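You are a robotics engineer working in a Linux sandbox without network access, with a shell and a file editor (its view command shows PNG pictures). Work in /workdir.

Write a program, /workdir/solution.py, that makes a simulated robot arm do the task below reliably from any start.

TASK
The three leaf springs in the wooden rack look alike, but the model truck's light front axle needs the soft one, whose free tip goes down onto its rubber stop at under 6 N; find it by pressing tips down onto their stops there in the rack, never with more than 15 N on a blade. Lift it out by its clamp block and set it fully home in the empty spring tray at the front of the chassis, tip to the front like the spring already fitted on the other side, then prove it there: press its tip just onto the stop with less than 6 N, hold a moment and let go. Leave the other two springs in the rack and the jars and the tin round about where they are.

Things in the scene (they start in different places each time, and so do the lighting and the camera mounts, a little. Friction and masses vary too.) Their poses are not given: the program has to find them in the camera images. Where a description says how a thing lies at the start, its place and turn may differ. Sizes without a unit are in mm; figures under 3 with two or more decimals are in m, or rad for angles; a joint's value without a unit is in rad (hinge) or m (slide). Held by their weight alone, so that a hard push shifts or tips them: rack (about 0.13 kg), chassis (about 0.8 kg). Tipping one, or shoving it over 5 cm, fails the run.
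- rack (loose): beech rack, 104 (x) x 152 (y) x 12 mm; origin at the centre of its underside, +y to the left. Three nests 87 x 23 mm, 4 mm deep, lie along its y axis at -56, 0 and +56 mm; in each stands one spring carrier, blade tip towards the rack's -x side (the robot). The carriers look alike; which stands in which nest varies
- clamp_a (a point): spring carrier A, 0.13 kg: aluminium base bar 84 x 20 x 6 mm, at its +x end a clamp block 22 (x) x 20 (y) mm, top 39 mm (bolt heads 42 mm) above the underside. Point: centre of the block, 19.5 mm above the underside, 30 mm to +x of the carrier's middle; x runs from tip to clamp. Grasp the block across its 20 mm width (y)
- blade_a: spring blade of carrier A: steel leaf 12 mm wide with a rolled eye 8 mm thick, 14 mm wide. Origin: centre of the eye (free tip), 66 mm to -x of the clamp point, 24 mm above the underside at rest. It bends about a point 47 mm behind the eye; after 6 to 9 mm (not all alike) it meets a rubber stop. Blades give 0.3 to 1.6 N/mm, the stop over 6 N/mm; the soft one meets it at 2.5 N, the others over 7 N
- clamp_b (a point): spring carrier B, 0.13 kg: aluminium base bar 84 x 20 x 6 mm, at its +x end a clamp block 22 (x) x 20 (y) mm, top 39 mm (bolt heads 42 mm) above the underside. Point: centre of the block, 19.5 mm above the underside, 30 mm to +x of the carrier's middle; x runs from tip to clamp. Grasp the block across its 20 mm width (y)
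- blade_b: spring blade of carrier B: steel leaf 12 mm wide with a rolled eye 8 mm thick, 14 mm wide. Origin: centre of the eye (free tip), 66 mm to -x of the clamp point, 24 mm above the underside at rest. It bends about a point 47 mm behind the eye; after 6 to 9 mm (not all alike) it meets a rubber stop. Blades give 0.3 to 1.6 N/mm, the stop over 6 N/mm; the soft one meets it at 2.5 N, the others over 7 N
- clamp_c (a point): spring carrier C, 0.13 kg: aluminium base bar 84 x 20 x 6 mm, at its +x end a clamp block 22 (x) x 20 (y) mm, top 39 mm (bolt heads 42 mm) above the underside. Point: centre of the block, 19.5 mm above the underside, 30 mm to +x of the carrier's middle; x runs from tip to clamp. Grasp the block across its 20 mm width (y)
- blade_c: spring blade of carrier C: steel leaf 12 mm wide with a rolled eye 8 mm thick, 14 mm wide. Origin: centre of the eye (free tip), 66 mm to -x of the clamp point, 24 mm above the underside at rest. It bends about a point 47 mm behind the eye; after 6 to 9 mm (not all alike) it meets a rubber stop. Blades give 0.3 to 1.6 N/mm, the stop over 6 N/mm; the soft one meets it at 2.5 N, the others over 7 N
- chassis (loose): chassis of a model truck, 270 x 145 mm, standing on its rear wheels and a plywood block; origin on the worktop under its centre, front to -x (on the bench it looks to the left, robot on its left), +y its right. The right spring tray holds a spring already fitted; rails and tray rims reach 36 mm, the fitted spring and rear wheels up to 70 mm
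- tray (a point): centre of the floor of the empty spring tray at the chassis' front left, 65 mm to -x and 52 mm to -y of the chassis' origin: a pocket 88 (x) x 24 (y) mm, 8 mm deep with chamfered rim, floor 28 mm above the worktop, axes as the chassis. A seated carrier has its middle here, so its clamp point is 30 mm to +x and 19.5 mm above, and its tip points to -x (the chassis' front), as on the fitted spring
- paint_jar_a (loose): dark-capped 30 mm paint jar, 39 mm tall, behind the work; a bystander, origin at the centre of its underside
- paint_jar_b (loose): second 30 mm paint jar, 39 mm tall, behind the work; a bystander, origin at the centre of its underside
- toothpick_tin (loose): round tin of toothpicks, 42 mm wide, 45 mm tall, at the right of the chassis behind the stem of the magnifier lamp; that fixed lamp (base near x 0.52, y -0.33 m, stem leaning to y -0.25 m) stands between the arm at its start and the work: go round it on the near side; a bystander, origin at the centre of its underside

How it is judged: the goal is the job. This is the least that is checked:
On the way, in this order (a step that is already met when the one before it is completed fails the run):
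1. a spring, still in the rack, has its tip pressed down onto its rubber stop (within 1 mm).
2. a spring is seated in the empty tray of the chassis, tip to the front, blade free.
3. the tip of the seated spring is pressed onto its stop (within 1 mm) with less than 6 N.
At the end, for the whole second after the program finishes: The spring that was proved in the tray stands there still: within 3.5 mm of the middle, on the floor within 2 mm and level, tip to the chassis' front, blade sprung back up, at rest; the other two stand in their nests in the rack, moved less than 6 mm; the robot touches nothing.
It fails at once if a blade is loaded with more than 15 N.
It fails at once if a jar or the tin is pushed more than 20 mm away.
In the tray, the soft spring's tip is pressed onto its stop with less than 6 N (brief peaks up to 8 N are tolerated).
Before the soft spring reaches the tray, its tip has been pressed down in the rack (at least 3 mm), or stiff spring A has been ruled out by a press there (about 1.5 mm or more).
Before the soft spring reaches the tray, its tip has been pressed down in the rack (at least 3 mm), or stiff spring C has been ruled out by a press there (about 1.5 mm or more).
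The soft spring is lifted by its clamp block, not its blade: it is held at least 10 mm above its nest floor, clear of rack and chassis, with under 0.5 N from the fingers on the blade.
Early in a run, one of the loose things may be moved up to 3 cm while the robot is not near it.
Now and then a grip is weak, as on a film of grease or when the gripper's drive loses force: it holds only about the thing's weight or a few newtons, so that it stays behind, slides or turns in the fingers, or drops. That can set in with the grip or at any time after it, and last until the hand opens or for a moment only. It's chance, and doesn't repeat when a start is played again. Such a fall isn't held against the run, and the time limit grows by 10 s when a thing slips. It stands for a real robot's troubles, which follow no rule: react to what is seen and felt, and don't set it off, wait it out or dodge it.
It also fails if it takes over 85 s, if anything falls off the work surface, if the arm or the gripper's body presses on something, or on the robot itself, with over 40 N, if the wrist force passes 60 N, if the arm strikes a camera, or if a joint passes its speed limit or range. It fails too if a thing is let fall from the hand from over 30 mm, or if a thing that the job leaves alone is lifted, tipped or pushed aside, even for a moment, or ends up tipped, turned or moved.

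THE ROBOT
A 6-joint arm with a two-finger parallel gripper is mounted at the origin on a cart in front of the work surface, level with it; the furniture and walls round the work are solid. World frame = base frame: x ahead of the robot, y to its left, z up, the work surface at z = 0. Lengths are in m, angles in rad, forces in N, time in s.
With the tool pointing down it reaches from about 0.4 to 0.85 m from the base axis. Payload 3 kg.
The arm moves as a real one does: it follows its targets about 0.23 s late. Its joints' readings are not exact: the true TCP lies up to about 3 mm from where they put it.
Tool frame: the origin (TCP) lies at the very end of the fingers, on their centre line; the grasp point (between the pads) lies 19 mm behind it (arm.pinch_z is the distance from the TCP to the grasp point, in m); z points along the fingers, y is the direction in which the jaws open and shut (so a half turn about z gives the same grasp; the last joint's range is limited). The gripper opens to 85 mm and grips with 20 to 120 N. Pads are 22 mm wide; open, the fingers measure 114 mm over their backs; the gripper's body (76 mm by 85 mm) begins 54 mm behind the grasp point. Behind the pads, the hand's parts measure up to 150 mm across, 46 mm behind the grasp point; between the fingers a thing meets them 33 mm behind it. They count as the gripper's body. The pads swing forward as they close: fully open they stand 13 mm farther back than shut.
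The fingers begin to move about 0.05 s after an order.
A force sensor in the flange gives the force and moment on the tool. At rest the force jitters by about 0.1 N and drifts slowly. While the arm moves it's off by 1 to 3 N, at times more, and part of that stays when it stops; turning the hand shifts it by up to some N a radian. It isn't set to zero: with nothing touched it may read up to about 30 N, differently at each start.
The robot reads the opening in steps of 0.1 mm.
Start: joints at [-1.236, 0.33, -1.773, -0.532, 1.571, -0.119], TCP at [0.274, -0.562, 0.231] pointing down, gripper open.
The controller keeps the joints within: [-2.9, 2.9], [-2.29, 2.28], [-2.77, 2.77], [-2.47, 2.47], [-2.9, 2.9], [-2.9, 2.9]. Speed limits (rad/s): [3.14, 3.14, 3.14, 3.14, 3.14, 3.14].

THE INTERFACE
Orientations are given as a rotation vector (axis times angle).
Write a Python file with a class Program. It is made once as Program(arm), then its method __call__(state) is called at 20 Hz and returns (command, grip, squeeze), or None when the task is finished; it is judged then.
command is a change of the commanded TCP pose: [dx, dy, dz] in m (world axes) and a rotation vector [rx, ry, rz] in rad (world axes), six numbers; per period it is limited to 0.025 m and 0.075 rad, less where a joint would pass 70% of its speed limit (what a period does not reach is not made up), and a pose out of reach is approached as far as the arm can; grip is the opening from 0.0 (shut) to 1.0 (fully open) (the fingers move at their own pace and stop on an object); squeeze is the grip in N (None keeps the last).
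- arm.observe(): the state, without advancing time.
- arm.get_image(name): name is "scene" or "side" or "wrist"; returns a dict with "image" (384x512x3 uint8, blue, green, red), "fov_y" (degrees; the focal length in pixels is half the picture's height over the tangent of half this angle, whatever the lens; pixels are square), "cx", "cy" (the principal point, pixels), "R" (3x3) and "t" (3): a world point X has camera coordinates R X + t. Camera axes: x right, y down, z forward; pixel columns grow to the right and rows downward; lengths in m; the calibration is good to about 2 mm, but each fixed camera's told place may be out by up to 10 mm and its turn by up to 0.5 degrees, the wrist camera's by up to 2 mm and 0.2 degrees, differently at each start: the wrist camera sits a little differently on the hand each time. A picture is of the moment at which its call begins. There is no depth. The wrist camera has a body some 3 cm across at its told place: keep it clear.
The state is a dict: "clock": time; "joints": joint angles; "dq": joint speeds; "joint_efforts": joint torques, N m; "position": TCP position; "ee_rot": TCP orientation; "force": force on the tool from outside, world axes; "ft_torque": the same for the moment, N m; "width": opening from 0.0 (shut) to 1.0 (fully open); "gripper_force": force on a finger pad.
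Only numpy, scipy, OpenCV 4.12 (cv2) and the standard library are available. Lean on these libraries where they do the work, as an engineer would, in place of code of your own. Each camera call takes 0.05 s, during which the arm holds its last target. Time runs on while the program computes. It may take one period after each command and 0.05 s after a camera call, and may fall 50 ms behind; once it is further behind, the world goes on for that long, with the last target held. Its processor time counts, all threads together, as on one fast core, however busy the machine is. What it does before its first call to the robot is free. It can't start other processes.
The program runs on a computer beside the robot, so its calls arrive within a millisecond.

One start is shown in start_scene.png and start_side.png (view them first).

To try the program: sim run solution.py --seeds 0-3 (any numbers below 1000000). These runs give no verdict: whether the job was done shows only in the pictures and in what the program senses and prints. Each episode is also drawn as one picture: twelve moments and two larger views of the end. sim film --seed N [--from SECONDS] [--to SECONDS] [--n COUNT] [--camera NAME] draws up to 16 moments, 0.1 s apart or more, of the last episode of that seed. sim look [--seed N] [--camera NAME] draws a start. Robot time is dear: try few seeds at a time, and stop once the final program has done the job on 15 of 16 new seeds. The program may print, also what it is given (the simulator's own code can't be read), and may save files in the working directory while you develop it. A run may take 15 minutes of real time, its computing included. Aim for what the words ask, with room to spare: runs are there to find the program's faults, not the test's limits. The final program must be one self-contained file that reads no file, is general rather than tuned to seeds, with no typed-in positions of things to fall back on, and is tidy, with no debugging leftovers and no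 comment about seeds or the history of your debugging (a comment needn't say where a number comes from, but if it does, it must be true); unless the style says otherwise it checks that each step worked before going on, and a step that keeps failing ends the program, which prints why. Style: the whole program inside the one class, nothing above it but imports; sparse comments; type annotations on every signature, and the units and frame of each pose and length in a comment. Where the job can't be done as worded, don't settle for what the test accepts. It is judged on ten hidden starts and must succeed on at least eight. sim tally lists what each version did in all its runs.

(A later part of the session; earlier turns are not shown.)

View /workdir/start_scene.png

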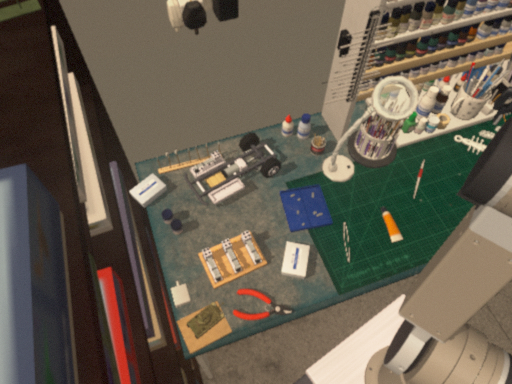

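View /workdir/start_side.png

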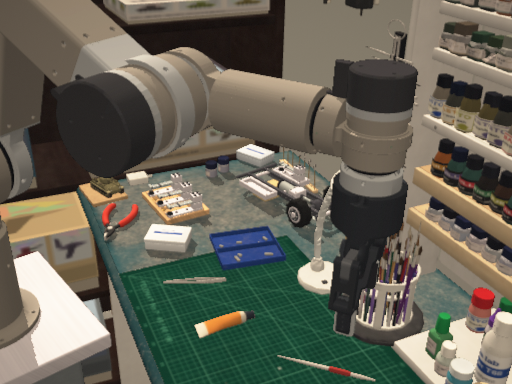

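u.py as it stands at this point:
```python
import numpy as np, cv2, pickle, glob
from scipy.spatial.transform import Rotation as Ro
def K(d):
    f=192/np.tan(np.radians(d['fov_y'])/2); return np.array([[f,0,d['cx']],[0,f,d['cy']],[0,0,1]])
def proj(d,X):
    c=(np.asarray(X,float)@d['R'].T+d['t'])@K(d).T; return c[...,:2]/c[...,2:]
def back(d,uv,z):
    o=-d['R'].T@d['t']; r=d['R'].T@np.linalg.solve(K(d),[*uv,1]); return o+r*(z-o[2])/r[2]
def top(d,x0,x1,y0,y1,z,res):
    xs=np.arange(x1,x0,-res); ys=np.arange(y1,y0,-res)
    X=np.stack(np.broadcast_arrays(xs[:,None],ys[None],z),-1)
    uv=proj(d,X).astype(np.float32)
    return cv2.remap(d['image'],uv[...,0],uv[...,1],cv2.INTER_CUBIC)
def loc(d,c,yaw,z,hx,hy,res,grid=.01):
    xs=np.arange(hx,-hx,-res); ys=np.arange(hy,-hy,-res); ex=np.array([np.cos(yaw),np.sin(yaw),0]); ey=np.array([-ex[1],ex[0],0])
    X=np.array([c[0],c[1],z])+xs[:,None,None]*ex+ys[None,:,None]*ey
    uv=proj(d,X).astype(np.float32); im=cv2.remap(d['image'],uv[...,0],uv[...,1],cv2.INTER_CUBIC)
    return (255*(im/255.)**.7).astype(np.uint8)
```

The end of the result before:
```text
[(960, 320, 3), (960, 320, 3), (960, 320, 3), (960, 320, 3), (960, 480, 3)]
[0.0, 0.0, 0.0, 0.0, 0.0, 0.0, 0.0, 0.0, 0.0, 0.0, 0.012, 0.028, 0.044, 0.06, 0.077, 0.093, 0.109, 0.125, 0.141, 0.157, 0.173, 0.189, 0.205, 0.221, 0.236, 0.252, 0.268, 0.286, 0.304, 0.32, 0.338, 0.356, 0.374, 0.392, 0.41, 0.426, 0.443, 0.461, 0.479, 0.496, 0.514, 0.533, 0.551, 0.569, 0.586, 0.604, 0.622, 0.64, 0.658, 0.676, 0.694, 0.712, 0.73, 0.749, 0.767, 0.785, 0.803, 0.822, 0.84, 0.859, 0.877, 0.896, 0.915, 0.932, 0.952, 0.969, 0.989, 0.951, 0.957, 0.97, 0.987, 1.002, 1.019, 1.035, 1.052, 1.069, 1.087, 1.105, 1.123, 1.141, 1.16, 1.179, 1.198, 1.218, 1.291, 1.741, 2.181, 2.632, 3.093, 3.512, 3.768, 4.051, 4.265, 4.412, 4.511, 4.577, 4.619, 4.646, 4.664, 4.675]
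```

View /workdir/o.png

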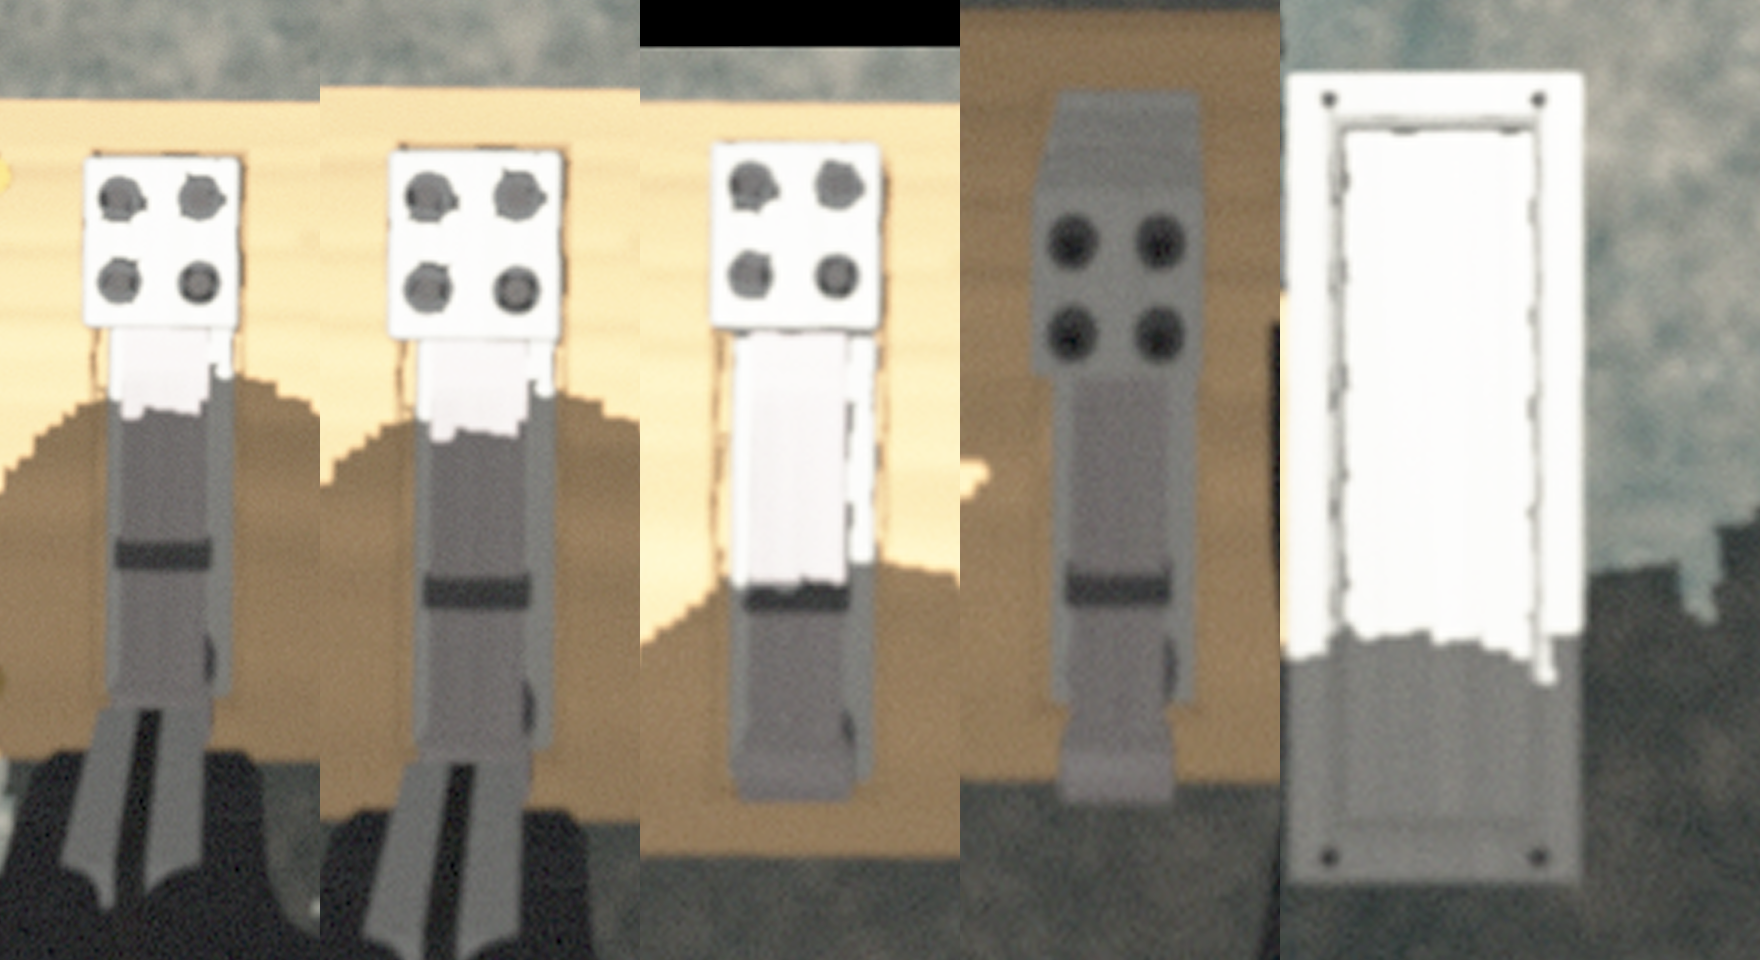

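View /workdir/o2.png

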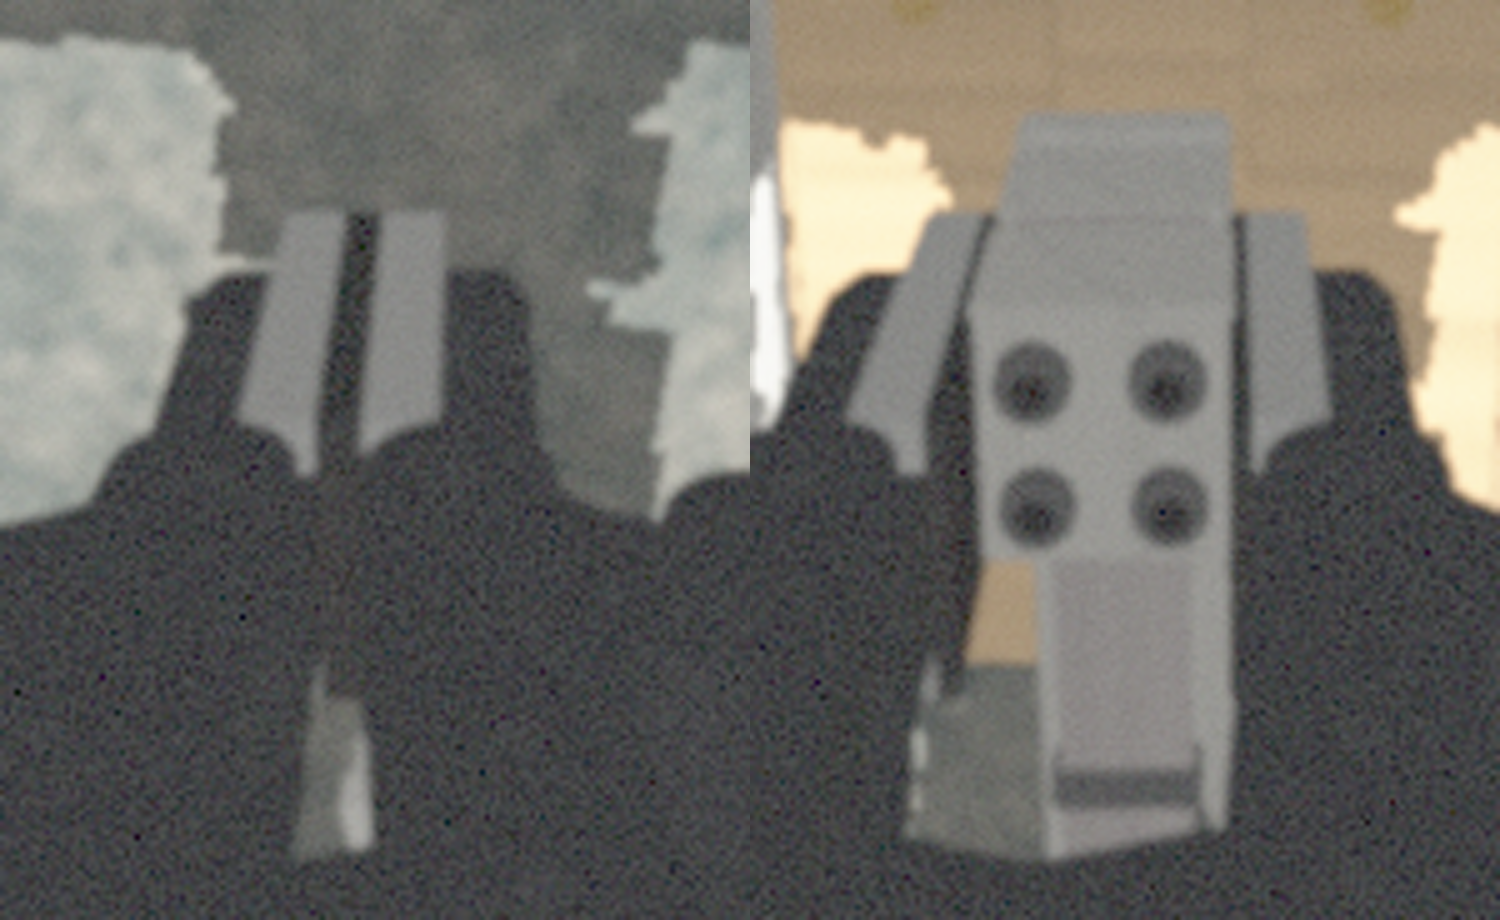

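```bash
cd /workdir; cat > solution.py <<'E'
from collections.abc import Callable, Generator, Sequence
from typing import Any

import cv2
import numpy as np
from scipy.ndimage import map_coordinates
from scipy.optimize import minimize
from scipy.spatial.transform import Rotation


class Program:
    """Finds the soft leaf spring by pressing, seats it in the truck's tray and proves it there.

    Lengths are in m, angles in rad, forces in N, times in s. A pose is a 4x4 matrix, in the world
    frame unless a comment says otherwise. The frames:
      hand:    origin at the TCP, x towards the wrist camera, z from the fingertips to the wrist
      carrier: origin on the underside below the clamp point, x from tip to clamp, z up
      rack:    origin at the centre of its underside, axes as its carriers
      tray:    origin at the centre of its floor, axes as a seated carrier
    """

    Command = tuple[np.ndarray, float, float]
    Steps = Generator[Command, None, Any]
    # A log image and the 3x4 projection of points (m, world or hand frame) into it.
    View = tuple[np.ndarray, np.ndarray]
    # Probes (m, the thing's own frame) either side of its edges: [bright/dark, feature, sample, xyz].
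    Model = np.ndarray

    PERIOD = 0.05  # s
    STROKE = 0.085  # m between the pads, fully open
    FLIP = np.diag([1.0, -1.0, -1.0])  # tool axes in the hand frame

    NEST_Y = (-0.056, 0.0, 0.056)  # m, rack frame
    NEST_FLOOR = 0.008  # m above the worktop
    TRAY_FLOOR = 0.028  # m above the worktop
    TRAY_DEPTH = 0.008  # m, floor to rim
    CLAMP_X = 0.030  # m from a carrier's middle to its clamp
    FITTED_Y = 0.104  # m, tray frame: the spring already fitted
    PRESS_X = -0.068  # m, carrier frame: where the fingertips press the eye
    EYE_TOP = 0.028  # m, carrier frame
    GRASP_Z = 0.015  # m, carrier frame: the fingertips when gripping
    CARRY_Z = 0.058  # m above the worktop: underside of a carried carrier
    CLEAR_Z = 0.100  # m above the worktop: fingertips clear of all the work
    JAW_GAP = 0.036  # m between the pads, open round a clamp block

    SQUEEZE = 50.0  # N
    SOFT_LIMIT = 6.0  # N
    TRIES = 3

    def __init__(self, arm: Any) -> None:
        self.arm = arm
        self.make_models()
        self.state = arm.observe()
        self.target = self.hand()  # commanded hand pose
        self.gap = 0.0  # m between the pads, as ordered
        self.worktop = 0.0  # m, world z of the worktop as the arm feels it
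        self.camera_shift = np.eye(4)  # hand frame: true to apparent, as the wrist camera sees it
        self.others: list[np.ndarray] = []  # poses of the carriers that stay where they are
        self.steps = self.job()

    def __call__(self, state: dict[str, Any]) -> Command | None:
        self.state = state
        try:
            return next(self.steps, None)
        except RuntimeError as reason:
            print(f"Stopped: {reason}")
            return None

    # The job

    def job(self) -> Steps:
        rack, tray = self.survey()
        yield from self.round_lamp()
        carriers = yield from self.find_rack(rack)
        soft, travel = yield from self.find_soft(carriers)
        self.others = [c for c in carriers if c is not soft]
        tray = yield from self.find_tray(tray)
        self.others.append(tray @ self.pose(self.CLAMP_X, self.FITTED_Y))
        carrier = soft
        for _ in range(self.TRIES + 1):
            carrier = yield from self.transfer(carrier, tray)
        raise RuntimeError("x")

    # Geometry

    @staticmethod
    def pose(x: float = 0.0, y: float = 0.0, z: float = 0.0,
             roll: float = 0.0, pitch: float = 0.0, yaw: float = 0.0) -> np.ndarray:
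        """Offset (m) and turn (rad) in the frame of the pose that it is multiplied onto."""
        matrix = np.eye(4)
        matrix[:3, :3] = Rotation.from_euler("xyz", (roll, pitch, yaw)).as_matrix()
        matrix[:3, 3] = x, y, z
        return matrix

    @staticmethod
    def yaw(pose: np.ndarray) -> float:
        return float(np.arctan2(pose[1, 0], pose[0, 0]))

    def level(self, pose: np.ndarray, z: float) -> np.ndarray:
        """The pose set upright at world height z (m)."""
        return self.pose(pose[0, 3], pose[1, 3], z, yaw=self.yaw(pose))

    def hand(self) -> np.ndarray:
        matrix = self.pose(*self.state["position"])
        matrix[:3, :3] = Rotation.from_rotvec(self.state["ee_rot"]).as_matrix() @ self.FLIP
        return matrix

    # Vision

    def make_models(self) -> None:
        """All lengths here in m, in the frame of the thing modelled."""
        turn = np.linspace(0, 2 * np.pi, 12, endpoint=False)
        ring = np.c_[np.cos(turn), np.sin(turn), 0 * turn]
        corners = np.array([(1, 1), (1, -1), (-1, -1), (-1, 1)])

        def spots(x: float, y: float, z: float, radius: float, half: float) -> list[np.ndarray]:
            return [np.stack([(i * x, j * y, z) + ring * (radius + side) for side in (half, -half)])
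                    for i, j in corners]

        def edge(a: Sequence[float], b: Sequence[float], to_bright: Sequence[float]) -> np.ndarray:
            line = np.linspace(a, b, 2 * len(ring) + 1)[1::2]
            return np.stack([line + to_bright, line - to_bright])

        def plate(x: float, y: float, z: float, half: float) -> list[np.ndarray]:
            points = np.c_[corners * (x, y), [z] * 4]
            inward = half * np.array([(-1, 0, 0), (0, 1, 0), (1, 0, 0), (0, -1, 0)])
            return [edge(points[i], points[(i + 1) % 4], inward[i]) for i in range(4)]

        band = np.concatenate(plate(0.0018, 0.0065, 0.0255, -0.0008), axis=1) + (-0.044, 0, 0)
        band = band[:, [2, 4, 7, 9, 16, 19, 26, 28, 31, 33, 40, 43]]
        self.carrier_model = np.stack(spots(0.0054, 0.005, 0.0408, 0.0027, 0.0008) + [band], axis=1)
        self.tray_model = np.stack(plate(0.0507, 0.0187, self.TRAY_DEPTH, 0.0009)
                                   + spots(0.0475, 0.0131, self.TRAY_DEPTH, 0.0011, 0.0008), axis=1)
        self.far_tray_model = np.stack(plate(0.0507, 0.0187, self.TRAY_DEPTH, 0.004), axis=1)
        self.far_rack_model = np.stack(plate(0.052, 0.076, 0.012, 0.004), axis=1)
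        self.pad_model = np.stack([edge((0.011, y, 0.002), (0.011, y, 0.022), (0, y / 2, 0))
                                   for y in (0.0013, -0.0013)], axis=1)

    @staticmethod
    def projection(shot: dict[str, Any]) -> np.ndarray:
        focal = shot["image"].shape[0] / 2 / np.tan(np.radians(shot["fov_y"]) / 2)
        lens = np.array([[focal, 0, shot["cx"]], [0, focal, shot["cy"]], [0, 0, 1]])
        return lens @ np.c_[shot["R"], shot["t"]]

    @staticmethod
    def log_image(channel: np.ndarray) -> np.ndarray:
        """In logarithms an edge has the same contrast in light and in shadow."""
        return np.log(cv2.GaussianBlur(channel.astype(np.float32), (0, 0), 0.7) + 8)

    def hand_view(self) -> View:
        """A wrist picture that projects from the hand frame."""
        self.state = self.arm.observe()
        shot = self.arm.get_image("wrist")
        return self.log_image(shot["image"][..., 1]), self.projection(shot) @ self.hand() @ self.camera_shift

    def world_view(self) -> View:
        image, projection = self.hand_view()
        return image, projection @ np.linalg.inv(self.hand())

    @staticmethod
    def contrast(view: View, model: Model, pose: np.ndarray) -> np.ndarray:
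        """Contrast (-1 to 1) of each feature of the model at a pose, or at each of a stack of poses."""
        image, projection = view
        matrix = projection @ pose
        pixel = matrix[..., :3] @ model.reshape(-1, 3).T + matrix[..., 3:]
        u, v, w = np.moveaxis(pixel, -2, 0)
        value = map_coordinates(image, (v / w, u / w), order=1, cval=np.nan)
        bright, dark = np.moveaxis(value.reshape(pose.shape[:-2] + model.shape[:-1]), -3, 0)
        return np.tanh(np.nan_to_num(bright - dark)).mean(axis=-1)

    def refine(self, views: Sequence[View], model: Model, pose: np.ndarray,
               axes: Sequence[int] = (0, 1, 5)) -> np.ndarray:
        """Fits the model to the views, moving the pose in the given axes of pose()."""
        units = np.diag([0.001, 0.001, 0.001, 0.05, 0.03, 0.03])[list(axes)]  # m and rad

        def cost(change: np.ndarray) -> float:
            moved = pose @ self.pose(*(change @ units))
            return -np.mean([self.contrast(view, model, moved) for view in views])

        start = np.zeros(len(axes))
        simplex = np.vstack([start, 0.7 * np.eye(len(axes))])
        best = minimize(cost, start, method="Nelder-Mead",
                        options={"initial_simplex": simplex, "xatol": 0.05, "fatol": 1e-3, "maxfev": 300})
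        return pose @ self.pose(*(best.x @ units))

    def scan(self, view: View, model: Model, guess: np.ndarray, reach: float, turns: np.ndarray,
             cell: float, count: int) -> list[np.ndarray]:
        """Likeliest level poses within reach (m) of the guess, on a grid of cell (m) and turns (rad)."""
        image, projection = view
        probes = model.reshape(2, -1, 3)
        height = probes[..., 2].max()  # m, model frame
        probes = probes[:, probes[0, :, 2] == height, :2]
        margin = int(np.linalg.norm(probes, axis=-1).max() / cell) + 3
        half = int(reach / cell)
        origin = -(half + margin) * cell
        grid = np.array([[cell, 0, origin], [0, cell, origin], [0, 0, height], [0, 0, 1]])
        plan = cv2.warpPerspective(image, projection @ guess @ grid, (2 * (half + margin) + 1,) * 2,
                                   flags=cv2.INTER_LINEAR | cv2.WARP_INVERSE_MAP,
                                   borderMode=cv2.BORDER_REPLICATE)
        scores = []
        for turn in turns:
            template = np.zeros((2 * margin + 1,) * 2, np.float32)
            cells = np.rint(probes @ self.pose(yaw=turn)[:2, :2].T / cell).astype(int) + margin
            np.add.at(template, (cells[..., 1], cells[..., 0]), [[1], [-1]])
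            scores.append(cv2.matchTemplate(plan, template, cv2.TM_CCORR))
        best = np.max(scores, axis=0)
        rows, cols = np.nonzero(best == cv2.dilate(best, np.ones((7, 7), np.uint8)))
        order = np.argsort(-best[rows, cols])[:count]
        return [guess @ self.pose((col - half) * cell, (row - half) * cell,
                                  yaw=turns[np.argmax([score[row, col] for score in scores])])
                for row, col in zip(rows[order], cols[order])]

    def survey(self) -> tuple[np.ndarray, np.ndarray]:
        """Rough poses of the rack and the tray, from the scene camera."""
        shot = self.arm.get_image("scene")
        blue, _, red = (self.log_image(channel) for channel in cv2.split(shot["image"]))
        projection = self.projection(shot)
        turns = np.radians(np.arange(-40, 41, 4))
        found = []
        # The search covers the arm's reach ahead of the base (m, world).
        for name, image, model, guess in (
                ("rack", red - blue, self.far_rack_model, self.pose(0.6)),
                ("empty tray", blue, self.far_tray_model, self.pose(0.6, 0, self.TRAY_FLOOR, yaw=-np.pi / 2))):
            view = (image, projection)
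            poses = self.scan(view, model, guess, 0.28, turns, 0.002, 12)
            contrast = self.contrast(view, model, np.array(poses))
            quality = contrast.min(axis=1) + contrast.mean(axis=1)
            if quality.max() < 0.3:
                raise RuntimeError(f"the scene camera does not show the {name}")
            found.append(self.refine([view], model, poses[quality.argmax()]))
        return found[0], found[1]

    def is_carrier(self, view: View, pose: np.ndarray) -> bool:
        contrast = self.contrast(view, self.carrier_model, pose)
        return contrast[:4].min() > 0.25 and contrast[4] > 0.1

    def carriers_in(self, view: View, guess: np.ndarray, reach: float, turn: float) -> list[np.ndarray]:
        """Poses of the upright carriers within reach (m) and turn (rad) of the guess."""
        model = self.carrier_model
        bolt_turns = np.arange(-1, 1.01, 0.2) * min(turn, np.pi / 4)
        headings = np.array([self.pose(yaw=a) for a in np.arange(-turn, turn, 0.02)])
        found = []
        for pose in self.scan(view, model, guess, reach, bolt_turns, 0.0006, 8):
            if self.contrast(view, model, pose)[:4].min() < 0.1:
                continue
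            poses = self.pose(*pose[:3, 3], yaw=self.yaw(guess)) @ headings
            pose = self.refine([view], model, poses[self.contrast(view, model, poses).mean(axis=1).argmax()])
            if self.is_carrier(view, pose):
                found.append(pose)
        return found

    def tray_in(self, view: View, guess: np.ndarray) -> np.ndarray | None:
        turns = np.radians(np.arange(-15, 15.1, 1.5))
        poses = np.array(self.scan(view, self.tray_model, guess, 0.05, turns, 0.0008, 12))
        best = poses[self.contrast(view, self.tray_model, poses).mean(axis=1).argmax()]
        pose = self.refine([view], self.tray_model, best)
        return pose if np.sort(self.contrast(view, self.tray_model, pose))[1] > 0.1 else None
E
cat > tv.py <<'E'
from u import *
import time
from solution import Program
class A:
    def observe(s): return s.st
    def get_image(s,n): return s.shot
def mk(shot,st):
    a=A(); a.st=st; a.shot=shot; return Program(a)
def f(p): return np.r_[p[:3,3]*1e3,np.degrees(Ro.from_matrix(p[:3,:3]).as_euler('xyz'))].round(1).tolist()
if __name__=='__main__':
  for fn in sorted(glob.glob('d/s_*')):
    D=pickle.load(open(fn,'rb')); P=mk(D['scene'],D['st']); t=time.time(); r,tr=P.survey()
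    b,_,rd=[P.log_image(c) for c in cv2.split(D['scene']['image'])]; pr=P.projection(D['scene'])
    print(f(r),f(tr),P.contrast((rd-b,pr),P.far_rack_model,r).round(2),P.contrast((b,pr),P.far_tray_model,tr).round(2),round(time.time()-t,2))
  for nm in ('e1','e2'):
    L,I=pickle.load(open(sorted(glob.glob('d/%s_*'%nm))[-1],'rb'))
    for i,d in enumerate(I):
        if d['fov_y']<56: continue
        P=mk(d,d['st']); v=P.world_view(); t=time.time()
        cs=P.carriers_in(v,P.pose(.56,.12,.007),.1,np.pi); print(nm,i,round(time.time()-t,2))
        for c in cs: print('   ',f(c),P.contrast(v,P.carrier_model,c).round(2))
        t=time.time();tr=P.tray_in(v,P.pose(.65,.09,.027,yaw=-1.6))
        if tr is not None: print('  tray',f(tr),P.contrast(v,P.tray_model,tr).round(2),round(time.time()-t,2))
        if d['st']['width']<.01:
            hv=P.hand_view(); p=P.refine([hv],P.pad_model,np.eye(4),(1,)); print('  pads',p[1,3]*1e3,P.contrast(hv,P.pad_model,p))
        if .15<d['st']['width']<.3:
            hv=P.hand_view(); p=P.refine([hv],P.carrier_model,P.pose(0,0,-.015),(0,1,2,4)); print('  held',f(p),P.contrast(hv,P.carrier_model,p))
E
python3 tv.py
```

```text
[483.8, 175.3, 0.0, 0.0, 0.0, -8.6] [634.9, 85.0, 28.0, 0.0, 0.0, -99.0] [0.18 0.38 0.46 0.48] [0.51 0.54 0.52 0.52] 0.08
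[560.5, 91.2, 0.0, 0.0, 0.0, -11.1] [655.3, 74.7, 28.0, 0.0, 0.0, -94.1] [0.15 0.44 0.52 0.52] [0.53 0.57 0.62 0.45] 0.08
[537.7, 122.0, 0.0, 0.0, 0.0, 8.0] [654.5, 87.3, 28.0, 0.0, 0.0, -97.9] [0.16 0.27 0.48 0.46] [0.45 0.57 0.57 0.5 ] 0.08
[471.0, 149.6, 0.0, 0.0, 0.0, -4.1] [639.9, 89.7, 28.0, 0.0, 0.0, -93.6] [0.21 0.43 0.53 0.53] [0.64 0.61 0.5  0.52] 0.07
[522.1, 123.8, 0.0, 0.0, 0.0, -15.1] [624.6, 85.4, 28.0, 0.0, 0.0, -86.5] [0.13 0.36 0.43 0.42] [0.43 0.61 0.6  0.54] 0.07
[324.0, -182.1, 0.0, 0.0, 0.0, -32.1] [627.9, 66.9, 28.0, 0.0, 0.0, -89.5] [0.07 0.91 0.17 0.06] [0.43 0.66 0.69 0.58] 0.07
[488.2, 124.6, 0.0, 0.0, 0.0, -7.9] [622.5, 143.0, 28.0, 0.0, 0.0, -87.6] [0.09 0.24 0.43 0.38] [0.49 0.58 0.6  0.53] 0.07
[568.6, 199.9, 0.0, 0.0, 0.0, -11.4] [627.4, 30.4, 28.0, 0.0, 0.0, -95.9] [0.22 0.43 0.47 0.6 ] [0.56 0.64 0.67 0.53] 0.08
e1 0 0.04
    [566.6, 122.9, 7.0, 0.0, 0.0, 8.2] [0.49 0.49 0.48 0.47 0.34]
    [573.9, 67.9, 7.0, 0.0, 0.0, 8.0] [0.43 0.44 0.45 0.47 0.5 ]
    [557.6, 179.0, 7.0, 0.0, 0.0, 9.3] [0.43 0.44 0.31 0.52 0.33]
  tray [650.8, 84.4, 27.0, 0.0, 0.0, -98.6] [0.39 0.66 0.3  0.21 0.29 0.26 0.18 0.  ] 0.06
e1 3 0.04
    [574.8, 68.0, 7.0, 0.0, 0.0, 6.9] [0.65 0.67 0.66 0.72 0.36]
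    [567.6, 123.0, 7.0, 0.0, 0.0, 8.1] [0.59 0.57 0.64 0.55 0.39]
    [558.7, 179.1, 7.0, 0.0, 0.0, 8.1] [0.6  0.59 0.53 0.6  0.43]
e1 4 0.04
    [575.0, 68.2, 7.0, 0.0, 0.0, 6.7] [0.7  0.74 0.71 0.79 0.39]
    [567.9, 123.1, 7.0, 0.0, 0.0, 8.2] [0.65 0.64 0.76 0.6  0.41]
    [559.0, 179.1, 7.0, 0.0, 0.0, 8.3] [0.68 0.68 0.61 0.68 0.53]
  pads 1.3125 [0.5799051 0.5629929]
e1 5 0.04
    [569.2, 122.5, 7.0, 0.0, 0.0, 8.9] [0.57 0.62 0.64 0.56 0.34]
    [576.3, 67.6, 7.0, 0.0, 0.0, 8.4] [0.56 0.57 0.55 0.55 0.4 ]
    [560.3, 178.6, 7.0, 0.0, 0.0, 10.0] [0.52 0.55 0.34 0.34 0.25]
  tray [674.7, 75.9, 27.0, 0.0, 0.0, -98.6] [0.61 0.37 0.48 0.44 0.26 0.27 0.24 0.27] 0.05
e1 6 0.04
    [576.4, 67.7, 7.0, 0.0, 0.0, 8.5] [0.61 0.63 0.63 0.61 0.44]
  tray [675.0, 76.1, 27.0, 0.0, 0.0, -98.6] [0.69 0.38 0.65 0.6  0.52 0.45 0.41 0.42] 0.06
e2 0 0.04
    [558.6, 178.9, 7.0, 0.0, 0.0, 8.9] [0.73 0.72 0.66 0.72 0.45]
    [574.7, 68.1, 7.0, 0.0, 0.0, 6.7] [0.68 0.72 0.7  0.76 0.41]
    [567.4, 123.1, 7.0, 0.0, 0.0, 8.3] [0.67 0.63 0.72 0.63 0.56]
  pads 1.35625 [0.56407547 0.5870791 ]
e2 1 0.04
    [567.4, 123.2, 7.0, 0.0, 0.0, 6.8] [0.73 0.7  0.8  0.73 0.35]
    [574.5, 68.3, 7.0, 0.0, 0.0, 7.7] [0.61 0.66 0.67 0.78 0.51]
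  pads 1.35625 [0.5500132  0.54945123]
e2 2 0.03
    [567.5, 123.2, 7.0, 0.0, 0.0, 6.8] [0.73 0.72 0.81 0.72 0.34]
    [574.8, 68.3, 7.0, 0.0, 0.0, 8.0] [0.63 0.64 0.69 0.8  0.54]
    [525.1, 107.5, 7.0, 0.0, 0.0, 14.2] [0.38 0.38 0.5  0.26 0.17]
  pads 1.35625 [0.5632241  0.55608386]
e2 3 0.04
    [574.6, 68.1, 7.0, 0.0, 0.0, 6.7] [0.75 0.75 0.73 0.77 0.44]
    [558.8, 178.9, 7.0, 0.0, 0.0, 9.8] [0.75 0.76 0.7  0.75 0.43]
    [567.6, 123.1, 7.0, 0.0, 0.0, 8.0] [0.68 0.64 0.79 0.67 0.5 ]
  pads 1.3125 [0.5565898  0.55403405]
e2 4 0.04
    [574.6, 68.1, 7.0, 0.0, 0.0, 6.7] [0.77 0.75 0.73 0.78 0.45]
    [558.9, 178.9, 7.0, 0.0, 0.0, 10.2] [0.77 0.77 0.72 0.75 0.4 ]
    [568.3, 123.2, 7.0, 0.0, 0.0, 8.2] [0.63 0.64 0.69 0.71 0.49]
  pads 1.35625 [0.5382535  0.55306745]
e2 5 0.03
    [568.6, 123.1, 7.0, 0.0, 0.0, 7.0] [0.75 0.74 0.69 0.72 0.44]
    [559.0, 179.0, 7.0, 0.0, 0.0, 8.1] [0.66 0.66 0.56 0.65 0.51]
  pads 1.35625 [0.5392323 0.5469608]
e2 6 0.04
    [568.7, 123.1, 7.0, 0.0, 0.0, 6.8] [0.77 0.75 0.7  0.72 0.45]
    [559.6, 179.1, 7.0, 0.0, 0.0, 8.6] [0.62 0.66 0.61 0.66 0.46]
  pads 1.3125 [0.5550711  0.55039155]
e2 7 0.04
    [574.0, 67.6, 7.0, 0.0, 0.0, 7.7] [0.65 0.64 0.73 0.72 0.14]
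    [567.6, 123.0, 7.0, 0.0, 0.0, 8.0] [0.65 0.64 0.63 0.63 0.43]
  tray [672.5, 75.8, 27.0, 0.0, 0.0, -98.5] [0.59 0.77 0.3  0.28 0.83 0.79 0.61 0.  ] 0.05
e2 8 0.05
    [567.8, 123.0, 7.0, 0.0, 0.0, 7.9] [0.69 0.68 0.64 0.66 0.42]
e2 9 0.04
    [567.8, 124.3, 7.0, 0.0, 0.0, 9.1] [0.68 0.69 0.65 0.67 0.4 ]
    [559.3, 179.6, 7.0, 0.0, 0.0, 100.9] [0.58 0.63 0.64 0.35 0.13]
  held [-0.3, 1.4, -15.3, 0.0, 1.0, 0.0] [0.685852   0.6930918  0.66485304 0.6805728  0.49499646]
e2 10 0.03
    [574.4, 67.6, 7.0, 0.0, 0.0, 7.7] [0.66 0.64 0.76 0.73 0.29]
    [559.0, 179.1, 7.0, 0.0, 0.0, 8.1] [0.74 0.64 0.69 0.76 0.17]
  tray [672.4, 75.7, 27.0, 0.0, 0.0, -98.5] [0.59 0.77 0.29 0.29 0.84 0.8  0.62 0.  ] 0.06
  held [2.0, 1.1, -12.4, 0.0, 0.0, 0.0] [0.68190783 0.67777205 0.6632008  0.68375796 0.4726874 ]
e2 11 0.04
    [576.2, 66.8, 7.0, 0.0, 0.0, 7.9] [0.66 0.69 0.69 0.73 0.5 ]
    [561.3, 178.3, 7.0, 0.0, 0.0, 9.4] [0.64 0.67 0.69 0.58 0.33]
    [568.1, 123.2, 7.0, 0.0, 0.0, 10.5] [0.62 0.6  0.62 0.6  0.5 ]
  tray [674.7, 75.2, 27.0, 0.0, 0.0, -98.5] [0.51 0.54 0.45 0.37 0.56 0.53 0.42 0.44] 0.05
```

```bash
cd /workdir; python3 - <<'E'
s=open('solution.py').read()
a=s.index('    def job(self)'); b=s.index('    # Geometry')
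job='''    def job(self) -> Steps:
        rack, tray = self.survey()
        yield from self.round_lamp()
        carriers = yield from self.find_carriers(rack)
        carrier, travel = yield from self.find_soft(carriers)
        self.others = [other for other in carriers if other is not carrier]
        tray = yield from self.find_tray(tray)
        carrier = yield from self.look_at(carrier)
        for _ in range(self.TRIES + 1):
            yield from self.transfer(carrier, tray)
            carrier, tray = yield from self.inspect(tray)
            if self.is_seated(carrier, tray):
                break
            print("The spring is not seated: taking it again")
        else:
            raise RuntimeError("the spring could not be seated in the tray")
        yield from self.prove(carrier, travel)

    def round_lamp(self) -> Steps:
        """Swings past the lamp on the near side; waypoints in m, world."""
        yield from self.move(self.pose(0.33, -0.30, 0.25, yaw=-0.6), 0.42, through=True)
        yield from self.move(self.pose(0.41, -0.10, 0.22, yaw=-0.2), 0.42, through=True)

    def find_carriers(self, rack: np.ndarray) -> Steps:
        """Returns the poses of the three carriers in the rack."""
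        middle = rack @ self.pose(self.CLAMP_X, 0, self.NEST_FLOOR)
        for attempt in range(self.TRIES):
            yield from self.go(middle @ self.pose(-0.04, 0, 0.11 + 0.04 * attempt))
            self.calibrate_camera()
            found = self.carriers_in(self.world_view(), middle, 0.11, 0.4)
            for centre in found:
                nests = [centre @ self.pose(0, y) for y in self.NEST_Y]
                row = [c for nest in nests for c in found if self.distance(c, nest) < 0.007]
                if len(row) == len(nests):
                    return row
        raise RuntimeError("the three springs in the rack were not found")

    def find_soft(self, carriers: list[np.ndarray]) -> Steps:
        """Updates the carriers' poses; returns the soft one's and its tip's travel (m) to the stop."""
        for _ in range(2):
            for index in range(len(carriers)):
                before = carriers[index]
                now = yield from self.hover_over_tip(before)
                if self.distance(before, now) > 0.004:
                    carriers[:] = [now @ np.linalg.inv(before) @ other for other in carriers]
                carriers[index] = now
                press = yield from self.press(now, 0.0055, 0.001, 0.0)
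                print(f"Nest {index}: {press['force']:.1f} N at {press['travel'] * 1000:.1f} mm, "
                      f"{'on' if press['on_stop'] else 'short of'} the stop")
                if press["touch"] is not None:
                    self.worktop = press["touch"] - self.EYE_TOP - self.NEST_FLOOR
                    carriers[:] = [self.level(c, self.worktop + self.NEST_FLOOR) for c in carriers]
                if press["on_stop"] and press["force"] < self.SOFT_LIMIT:
                    return carriers[index], press["travel"]
        raise RuntimeError("no tip went down onto its stop at under 6 N")

    def hover_over_tip(self, carrier: np.ndarray) -> Steps:
        """Brings the shut fingers over a blade's eye; returns the carrier's pose seen from there."""
        self.gap = 0.0
        for _ in range(self.TRIES):
            hover = carrier @ self.pose(self.PRESS_X, 0, self.EYE_TOP + 0.012)
            if self.target[2, 3] > hover[2, 3] + 0.02:
                yield from self.move(hover @ self.pose(z=0.025), through=True)
            yield from self.go(hover, 0.15)
            seen = self.nearest(self.carriers_in(self.world_view(), carrier, 0.035, 0.3), carrier)
            if seen is not None and self.distance(seen, carrier) < 0.004:
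                return seen
            yield from self.move(hover @ self.pose(z=0.04))
            carrier = carrier if seen is None else seen
        raise RuntimeError("a spring is not where it was seen")

    def press(self, carrier: np.ndarray, free_travel: float, crawl: float, hold: float) -> Steps:
        """Presses a tip until its stop is felt or it bears over 6 N, holds (s) and lets go.

        From free_travel (m) on it moves at crawl (m/s). Returns the tip's travel (m) and force (N) at
        the stop or the limit, the world z (m) of first touch, and the force (N) while held.
        """
        top = carrier[2, 3] + self.EYE_TOP
        yield from self.go(self.level(carrier @ self.pose(self.PRESS_X), top + 0.005), 0.05)
        wrist_zero = self.state["force"][2]
        touch, stiffness, travel, on_stop = None, None, 0.0, False
        samples = []  # force (N) and world z (m) while the blade bends freely
        while True:
            z, force = self.state["position"][2], self.tip_force()
            if force > 0.06 and (not samples or samples[0][1] - z < 0.004):
                samples.append((force, z))
                touch = samples[0][1]
                if touch - z > 0.0015:
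                    compliance, touch = np.polyfit(*np.transpose(samples), 1)
                    stiffness = -1 / compliance
            travel = 0.0 if touch is None else touch - z
            if stiffness and travel > 0.004 and force > 1.1 * stiffness * travel + 0.3:
                on_stop, force = True, stiffness * travel
                break
            blocked = self.state["force"][2] - wrist_zero > force + 5
            missed = z < top - (0.005 if touch is None else 0.016)
            if force > self.SOFT_LIMIT + 0.2 or blocked or missed:
                break
            yield from self.sink(np.clip((free_travel - travel) / 0.45, crawl, 0.006))
        yield from self.wait(hold)
        held = self.tip_force()
        yield from self.move(self.level(self.target, top + 0.012), 0.05)
        return {"on_stop": on_stop, "travel": travel, "force": force, "touch": touch, "held": held}

    def find_tray(self, tray: np.ndarray) -> Steps:
        tray = self.level(tray, self.worktop + self.TRAY_FLOOR)
        yield from self.rise()
        for attempt in range(self.TRIES):
            yield from self.go(tray @ self.pose(-0.04, 0, 0.08 + 0.03 * attempt))
            seen = self.tray_in(self.world_view(), tray)
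            if seen is not None and self.distance(seen, tray) < 0.035:
                return seen
            tray = tray if seen is None else seen
        raise RuntimeError("the empty tray was not found")

    def look_at(self, carrier: np.ndarray) -> Steps:
        """Returns the carrier's pose, seen afresh from straight above."""
        self.gap = self.JAW_GAP
        for attempt in range(self.TRIES):
            yield from self.go(carrier @ self.pose(-0.05, 0, 0.08 + 0.02 * attempt))
            seen = self.nearest(self.carriers_in(self.world_view(), carrier, 0.035, 0.3), carrier)
            if seen is not None:
                return seen
        raise RuntimeError("the soft spring is not where it was seen")

    def transfer(self, carrier: np.ndarray, tray: np.ndarray) -> Steps:
        """Takes the carrier to the tray, or sets it down again if it slips on lifting."""
        if (yield from self.grasp(carrier)):
            height = self.worktop + self.CARRY_Z
            seat = tray @ self.pose(self.CLAMP_X)
            if (yield from self.carry(self.level(carrier, height), 0.08)):
                while not (yield from self.carry(self.level(seat, height), 0.2)) and self.holding():
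                    pass
            else:
                seat = carrier
            if self.holding():
                yield from self.set_down(seat)
        self.gap = self.JAW_GAP
        yield from self.wait(0.4)
        yield from self.rise()

    def grasp(self, carrier: np.ndarray) -> Steps:
        """Grips the clamp block; returns whether it is held."""
        self.gap = self.JAW_GAP
        grip = self.level(carrier, carrier[2, 3] + self.GRASP_Z)
        yield from self.go(grip @ self.pose(z=0.036))
        zero = self.state["force"][2]
        if not (yield from self.move(grip, 0.06, until=lambda: self.state["force"][2] - zero > 8)):
            return False
        yield from self.settle()
        self.held = np.linalg.inv(self.hand()) @ carrier
        self.held[1, 3] = 0.0
        self.held[:3, :3] = self.pose(pitch=-np.arcsin(carrier[2, 0]))[:3, :3]
        self.gap = 0.0
        yield from self.wait(0.45)
        if not self.holding():
            return False
        self.seen_held = self.refine([self.hand_view()], self.carrier_model, self.held, (0, 2, 4))
        return True

    def carry(self, goal: np.ndarray, speed: float) -> Steps:
        """Moves the held carrier to a pose at speed (m/s); returns False as soon as it slips."""
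        return (yield from self.move(goal @ np.linalg.inv(self.held), speed, until=self.slipped))

    def set_down(self, seat: np.ndarray) -> Steps:
        """Lowers the held carrier into a seat until it meets support."""
        for _ in range(self.TRIES):
            if (yield from self.carry(seat @ self.pose(z=self.TRAY_DEPTH + 0.003), 0.06)) or not self.holding():
                break
        yield from self.settle()
        zero = self.state["force"][2]
        while self.holding() and self.state["force"][2] - zero < 3.0:
            above = (self.hand() @ self.held)[2, 3] - seat[2, 3]
            if above < -0.004:
                break
            yield from self.sink(np.clip((above - 0.0005) / 0.45, 0.002, 0.008))

    def inspect(self, tray: np.ndarray) -> Steps:
        """Returns the poses of the soft carrier, wherever it is, and of the tray."""
        seat = tray @ self.pose(self.CLAMP_X)
        yield from self.go(tray @ self.pose(-0.04, 0, 0.08))
        view = self.world_view()
        seen = self.tray_in(view, tray)
        tray = tray if seen is None else seen
        carrier = self.nearest(self.carriers_in(view, seat, 0.02, 0.2), seat)
        if carrier is None:
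            raise RuntimeError("lost")
        return carrier, tray

    def is_seated(self, carrier: np.ndarray, tray: np.ndarray) -> bool:
        offset = np.linalg.inv(tray) @ carrier @ self.pose(-self.CLAMP_X)
        return np.abs(offset[:3, 3]).max() < 0.003 and abs(self.yaw(offset)) < 0.07

    def prove(self, carrier: np.ndarray, travel: float) -> Steps:
        """Presses the seated spring onto its stop, which its tip met after travel (m) in the rack."""
        for _ in range(self.TRIES):
            carrier = yield from self.hover_over_tip(carrier)
            press = yield from self.press(carrier, travel - 0.0003, 0.0004, 1.0)
            if press["on_stop"] and press["force"] < press["held"] < self.SOFT_LIMIT:
                yield from self.rise()
                yield from self.settle()
                print(f"Proved: stop met at {press['force']:.1f} N, held at {press['held']:.1f} N")
                return
        yield from self.rise()
        raise RuntimeError("the seated spring's tip did not rest on its stop at under 6 N")

    # Touch

    def tip_force(self) -> float:
        """Force (N) on the shut fingertips: the two pads share it, and do not drift like the wrist."""
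        return 2 * self.state["gripper_force"]

    def holding(self) -> bool:
        return 0.015 < self.state["width"] * self.STROKE < 0.025

    def slipped(self) -> bool:
        """Whether the carrier has gone, or has moved in the fingers; updates its pose in the hand."""
        if not self.holding():
            return True
        self.ticks += 1
        if self.ticks % 3:
            return False
        view = self.hand_view()
        if self.contrast(view, self.carrier_model, self.seen_held).min() > 0.25:
            return False
        grid = np.stack(np.meshgrid(np.arange(-0.012, 0.0121, 0.0015), np.arange(-0.04, -0.008, 0.002),
                                    np.arange(-0.6, 0.2, 0.06)), axis=-1).reshape(-1, 3)
        poses = np.tile(np.eye(4), (len(grid), 1, 1))
        poses[:, [0, 2], 3] = grid[:, :2]
        poses[:, :3, :3] = Rotation.from_euler("y", grid[:, 2:]).as_matrix()
        best = poses[self.contrast(view, self.carrier_model[:, :, ::3], poses).mean(axis=1).argmax()]
        seen = self.refine([view], self.carrier_model, best, (0, 2, 4))
        change = np.linalg.inv(self.seen_held) @ seen
        if np.linalg.norm(change[:3, 3]) < 0.002 and abs(change[0, 2]) < 0.04:
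            return False
        print("The spring slipped in the fingers")
        if self.is_carrier(view, seen):
            self.held, self.seen_held = self.held @ change, seen
        return True

    # Motion

    def step(self, goal: np.ndarray) -> Command:
        turn = Rotation.from_matrix(goal[:3, :3] @ self.target[:3, :3].T).as_rotvec()
        change = np.r_[goal[:3, 3] - self.target[:3, 3], turn]
        self.target = goal
        return change, self.gap / self.STROKE, self.SQUEEZE

    def wait(self, duration: float) -> Steps:
        for _ in range(round(duration / self.PERIOD)):
            yield self.step(self.target)

    def sink(self, speed: float) -> Steps:
        """One period straight down at speed (m/s)."""
        yield self.step(self.pose(z=-speed * self.PERIOD) @ self.target)

    def move(self, goal: np.ndarray, speed: float = 0.25, through: bool = False,
             until: Callable[[], bool] | None = None) -> Steps:
        """Moves the hand straight to a pose at speed (m/s); returns False if until() cut it short."""
        start = self.target
        shift = goal[:3, 3] - start[:3, 3]
        turn = Rotation.from_matrix(goal[:3, :3] @ start[:3, :3].T).as_rotvec()
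        duration = max(np.linalg.norm(shift) / speed, np.linalg.norm(turn) / 1.3)
        count = int(duration * (1.0 if through else 1.4) / self.PERIOD) + 1
        for share in np.linspace(0, 1, count + 1)[1:]:
            if until is not None and until():
                return False
            if not through:
                share -= 0.4 * np.sin(2 * np.pi * share) / (2 * np.pi)
            pose = self.pose(*(start[:3, 3] + share * shift))
            pose[:3, :3] = Rotation.from_rotvec(share * turn).as_matrix() @ start[:3, :3]
            yield self.step(pose)
        return True

    def settle(self) -> Steps:
        for _ in range(30):
            yield self.step(self.target)
            if self.distance(self.hand(), self.target) < 0.0008 and np.abs(self.state["dq"]).max() < 0.012:
                return
        if np.linalg.norm(self.hand()[:3, 3] - self.target[:3, 3]) > 0.006:
            raise RuntimeError("the arm does not reach its target")

    def go(self, goal: np.ndarray, speed: float = 0.25) -> Steps:
        yield from self.move(goal, speed)
        yield from self.settle()

    def rise(self) -> Steps:
        if self.target[2, 3] < self.CLEAR_Z:
            yield from self.move(self.pose(z=self.CLEAR_Z - self.target[2, 3]) @ self.target, 0.15, through=True)

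'''
s=s[:a]+job+s[b:]
s=s.replace('''    def level(self''','''    @staticmethod
    def distance(a: np.ndarray, b: np.ndarray) -> float:
        """Horizontal distance (m) between two poses."""
        return float(np.linalg.norm(a[:2, 3] - b[:2, 3]))

    def nearest(self, poses: list[np.ndarray], pose: np.ndarray) -> np.ndarray | None:
        return min(poses, key=lambda other: self.distance(other, pose), default=None)

    def level(self''')
s=s.replace('''        start = np.zeros(len(axes))
        simplex = np.vstack([start, 0.7 * np.eye(len(axes))])
        best = minimize(cost, start, method="Nelder-Mead",
                        options={"initial_simplex": simplex, "xatol": 0.05, "fatol": 1e-3, "maxfev": 300})
''','''        best = minimize(cost, np.zeros(len(axes)), method="BFGS", jac="3-point",
                        options={"gtol": 3e-4, "maxiter": 25})
''')
s=s.replace("order=1, cval=np.nan)","order=2, prefilter=False, cval=np.nan)").replace("(0, 0), 0.7) + 8","(0, 0), 0.6) + 8")
s=s.replace('''        blue, _, red = (self.log_image(channel) for channel in cv2.split(shot["image"]))
''','''        blue, green, red = (self.log_image(channel) for channel in cv2.split(shot["image"]))
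        beech = np.clip(np.minimum(red - blue, 2 * (green - blue)), 0.1, 0.6)
''').replace('("rack", red - blue,','("rack", beech,')
s=s.replace("contrast[:4].min() > 0.25 and contrast[4] > 0.1","contrast[:4].min() > 0.28 and contrast[4] > 0.18")
s=s.replace('''    def is_carrier(''','''    def calibrate_camera(self) -> None:
        """Finds how far sideways the wrist camera is off, from the slit between the shut pads."""
        self.camera_shift = np.eye(4)
        view = self.hand_view()
        poses = np.array([self.pose(0, y) for y in np.arange(-0.0035, 0.0035, 0.0001)])
        contrast = self.contrast(view, self.pad_model, poses).mean(axis=1)
        if contrast.max() > 0.2:
            self.camera_shift = poses[contrast.argmax()]

    def is_carrier(''')
s=s.replace('''        self.steps = self.job()''','''        self.held = np.eye(4)  # hand frame: pose of the held carrier
        self.seen_held = np.eye(4)  # hand frame: the same as the wrist camera sees it
        self.ticks = 0
        self.steps = self.job()''')
open('solution.py','w').write(s)
t=open('tv.py').read().replace("b,_,rd=","b,g,rd=").replace("(rd-b,pr)","(np.clip(np.minimum(rd-b,2*(g-b)),.1,.6),pr)").replace("(0,1,2,4)); print('  held',","(0,1,2,4)); print('  held',time.time()-t,")
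open('tv.py','w').write(t)
E
python3 tv.py | grep -v pads
cat > rec.py <<'E'

import pickle as _pk, time as _tm, sys as _sys
_P=Program
class _Arm:
    def __init__(s,a): s.a=a; s.ims=[]
    def observe(s): return s.a.observe()
    def get_image(s,n):
        st=s.a.observe(); d=s.a.get_image(n); s.ims.append(dict(d,st=st,name=n,who=s.p.where(),shift=s.p.camera_shift,worktop=s.p.worktop)); return d
class Program(_P):
    def __init__(s,arm):
        s.log=[]; a=_Arm(arm); a.p=s; s.last=None; s.line=[]; super().__init__(a)
    def where(s):
        f=_sys._getframe(); n=[]
        while f: n.append(f.f_code.co_name); f=f.f_back
        return '/'.join(n[2:n.index('job')][::-1]) if 'job' in n else ''
    def is_seated(s,c,t):
        o=np.linalg.inv(t)@c@s.pose(-.03); print('seat',(o[:3,3]*1e3).round(1),np.degrees(Rotation.from_matrix(o[:3,:3]).as_euler('xyz')).round(1)); return super().is_seated(c,t)
    def __call__(s,st):
        try: r=super().__call__(st)
        except Exception:
            import traceback; print(traceback.format_exc()); r=None
        g=s.steps; n=[]
        while g is not None and hasattr(g,'gi_code'): n.append(g.gi_code.co_name); g=g.gi_yieldfrom
        s.log.append(dict(st,cmd=s.target.copy(),tag='/'.join(n[1:]),held=s.held.copy()))
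        if n[1:2]!=s.last: s.last=n[1:2]; s.line.append('%s@%.1f'%(''.join(s.last),st['clock']))
        if r is None:
            fn='/workdir/d/r_%d.pkl'%(_tm.time_ns()//1000%10**11); _pk.dump((s.log,s.arm.ims),open(fn,'wb'))
            pk=lambda k:max([2*a['gripper_force'] for a in s.log if k in a['tag'] and 'press' in a['tag']] or [0])
            print(' '.join(s.line)); print(fn,'worktop %.1f shift %.1f peak rack %.1f tray %.1f'%(s.worktop*1e3,s.camera_shift[1,3]*1e3,pk('find_soft'),pk('prove')))
        return r
E
cat solution.py rec.py > t.py
```

```text
[483.5, 175.2, 0.0, 0.0, 0.0, -8.8] [634.9, 85.0, 28.0, 0.0, 0.0, -98.8] [0.13 0.35 0.38 0.4 ] [0.52 0.54 0.53 0.53] 0.08
Traceback (most recent call last):
  File "/workdir/tv.py", line 12, in <module>
    D=pickle.load(open(fn,'rb')); P=mk(D['scene'],D['st']); t=time.time(); r,tr=P.survey()
                                                                                ~~~~~~~~^^
  File "/workdir/solution.py", line 516, in survey
    raise RuntimeError(f"the scene camera does not show the {name}")
RuntimeError: the scene camera does not show the rack
```

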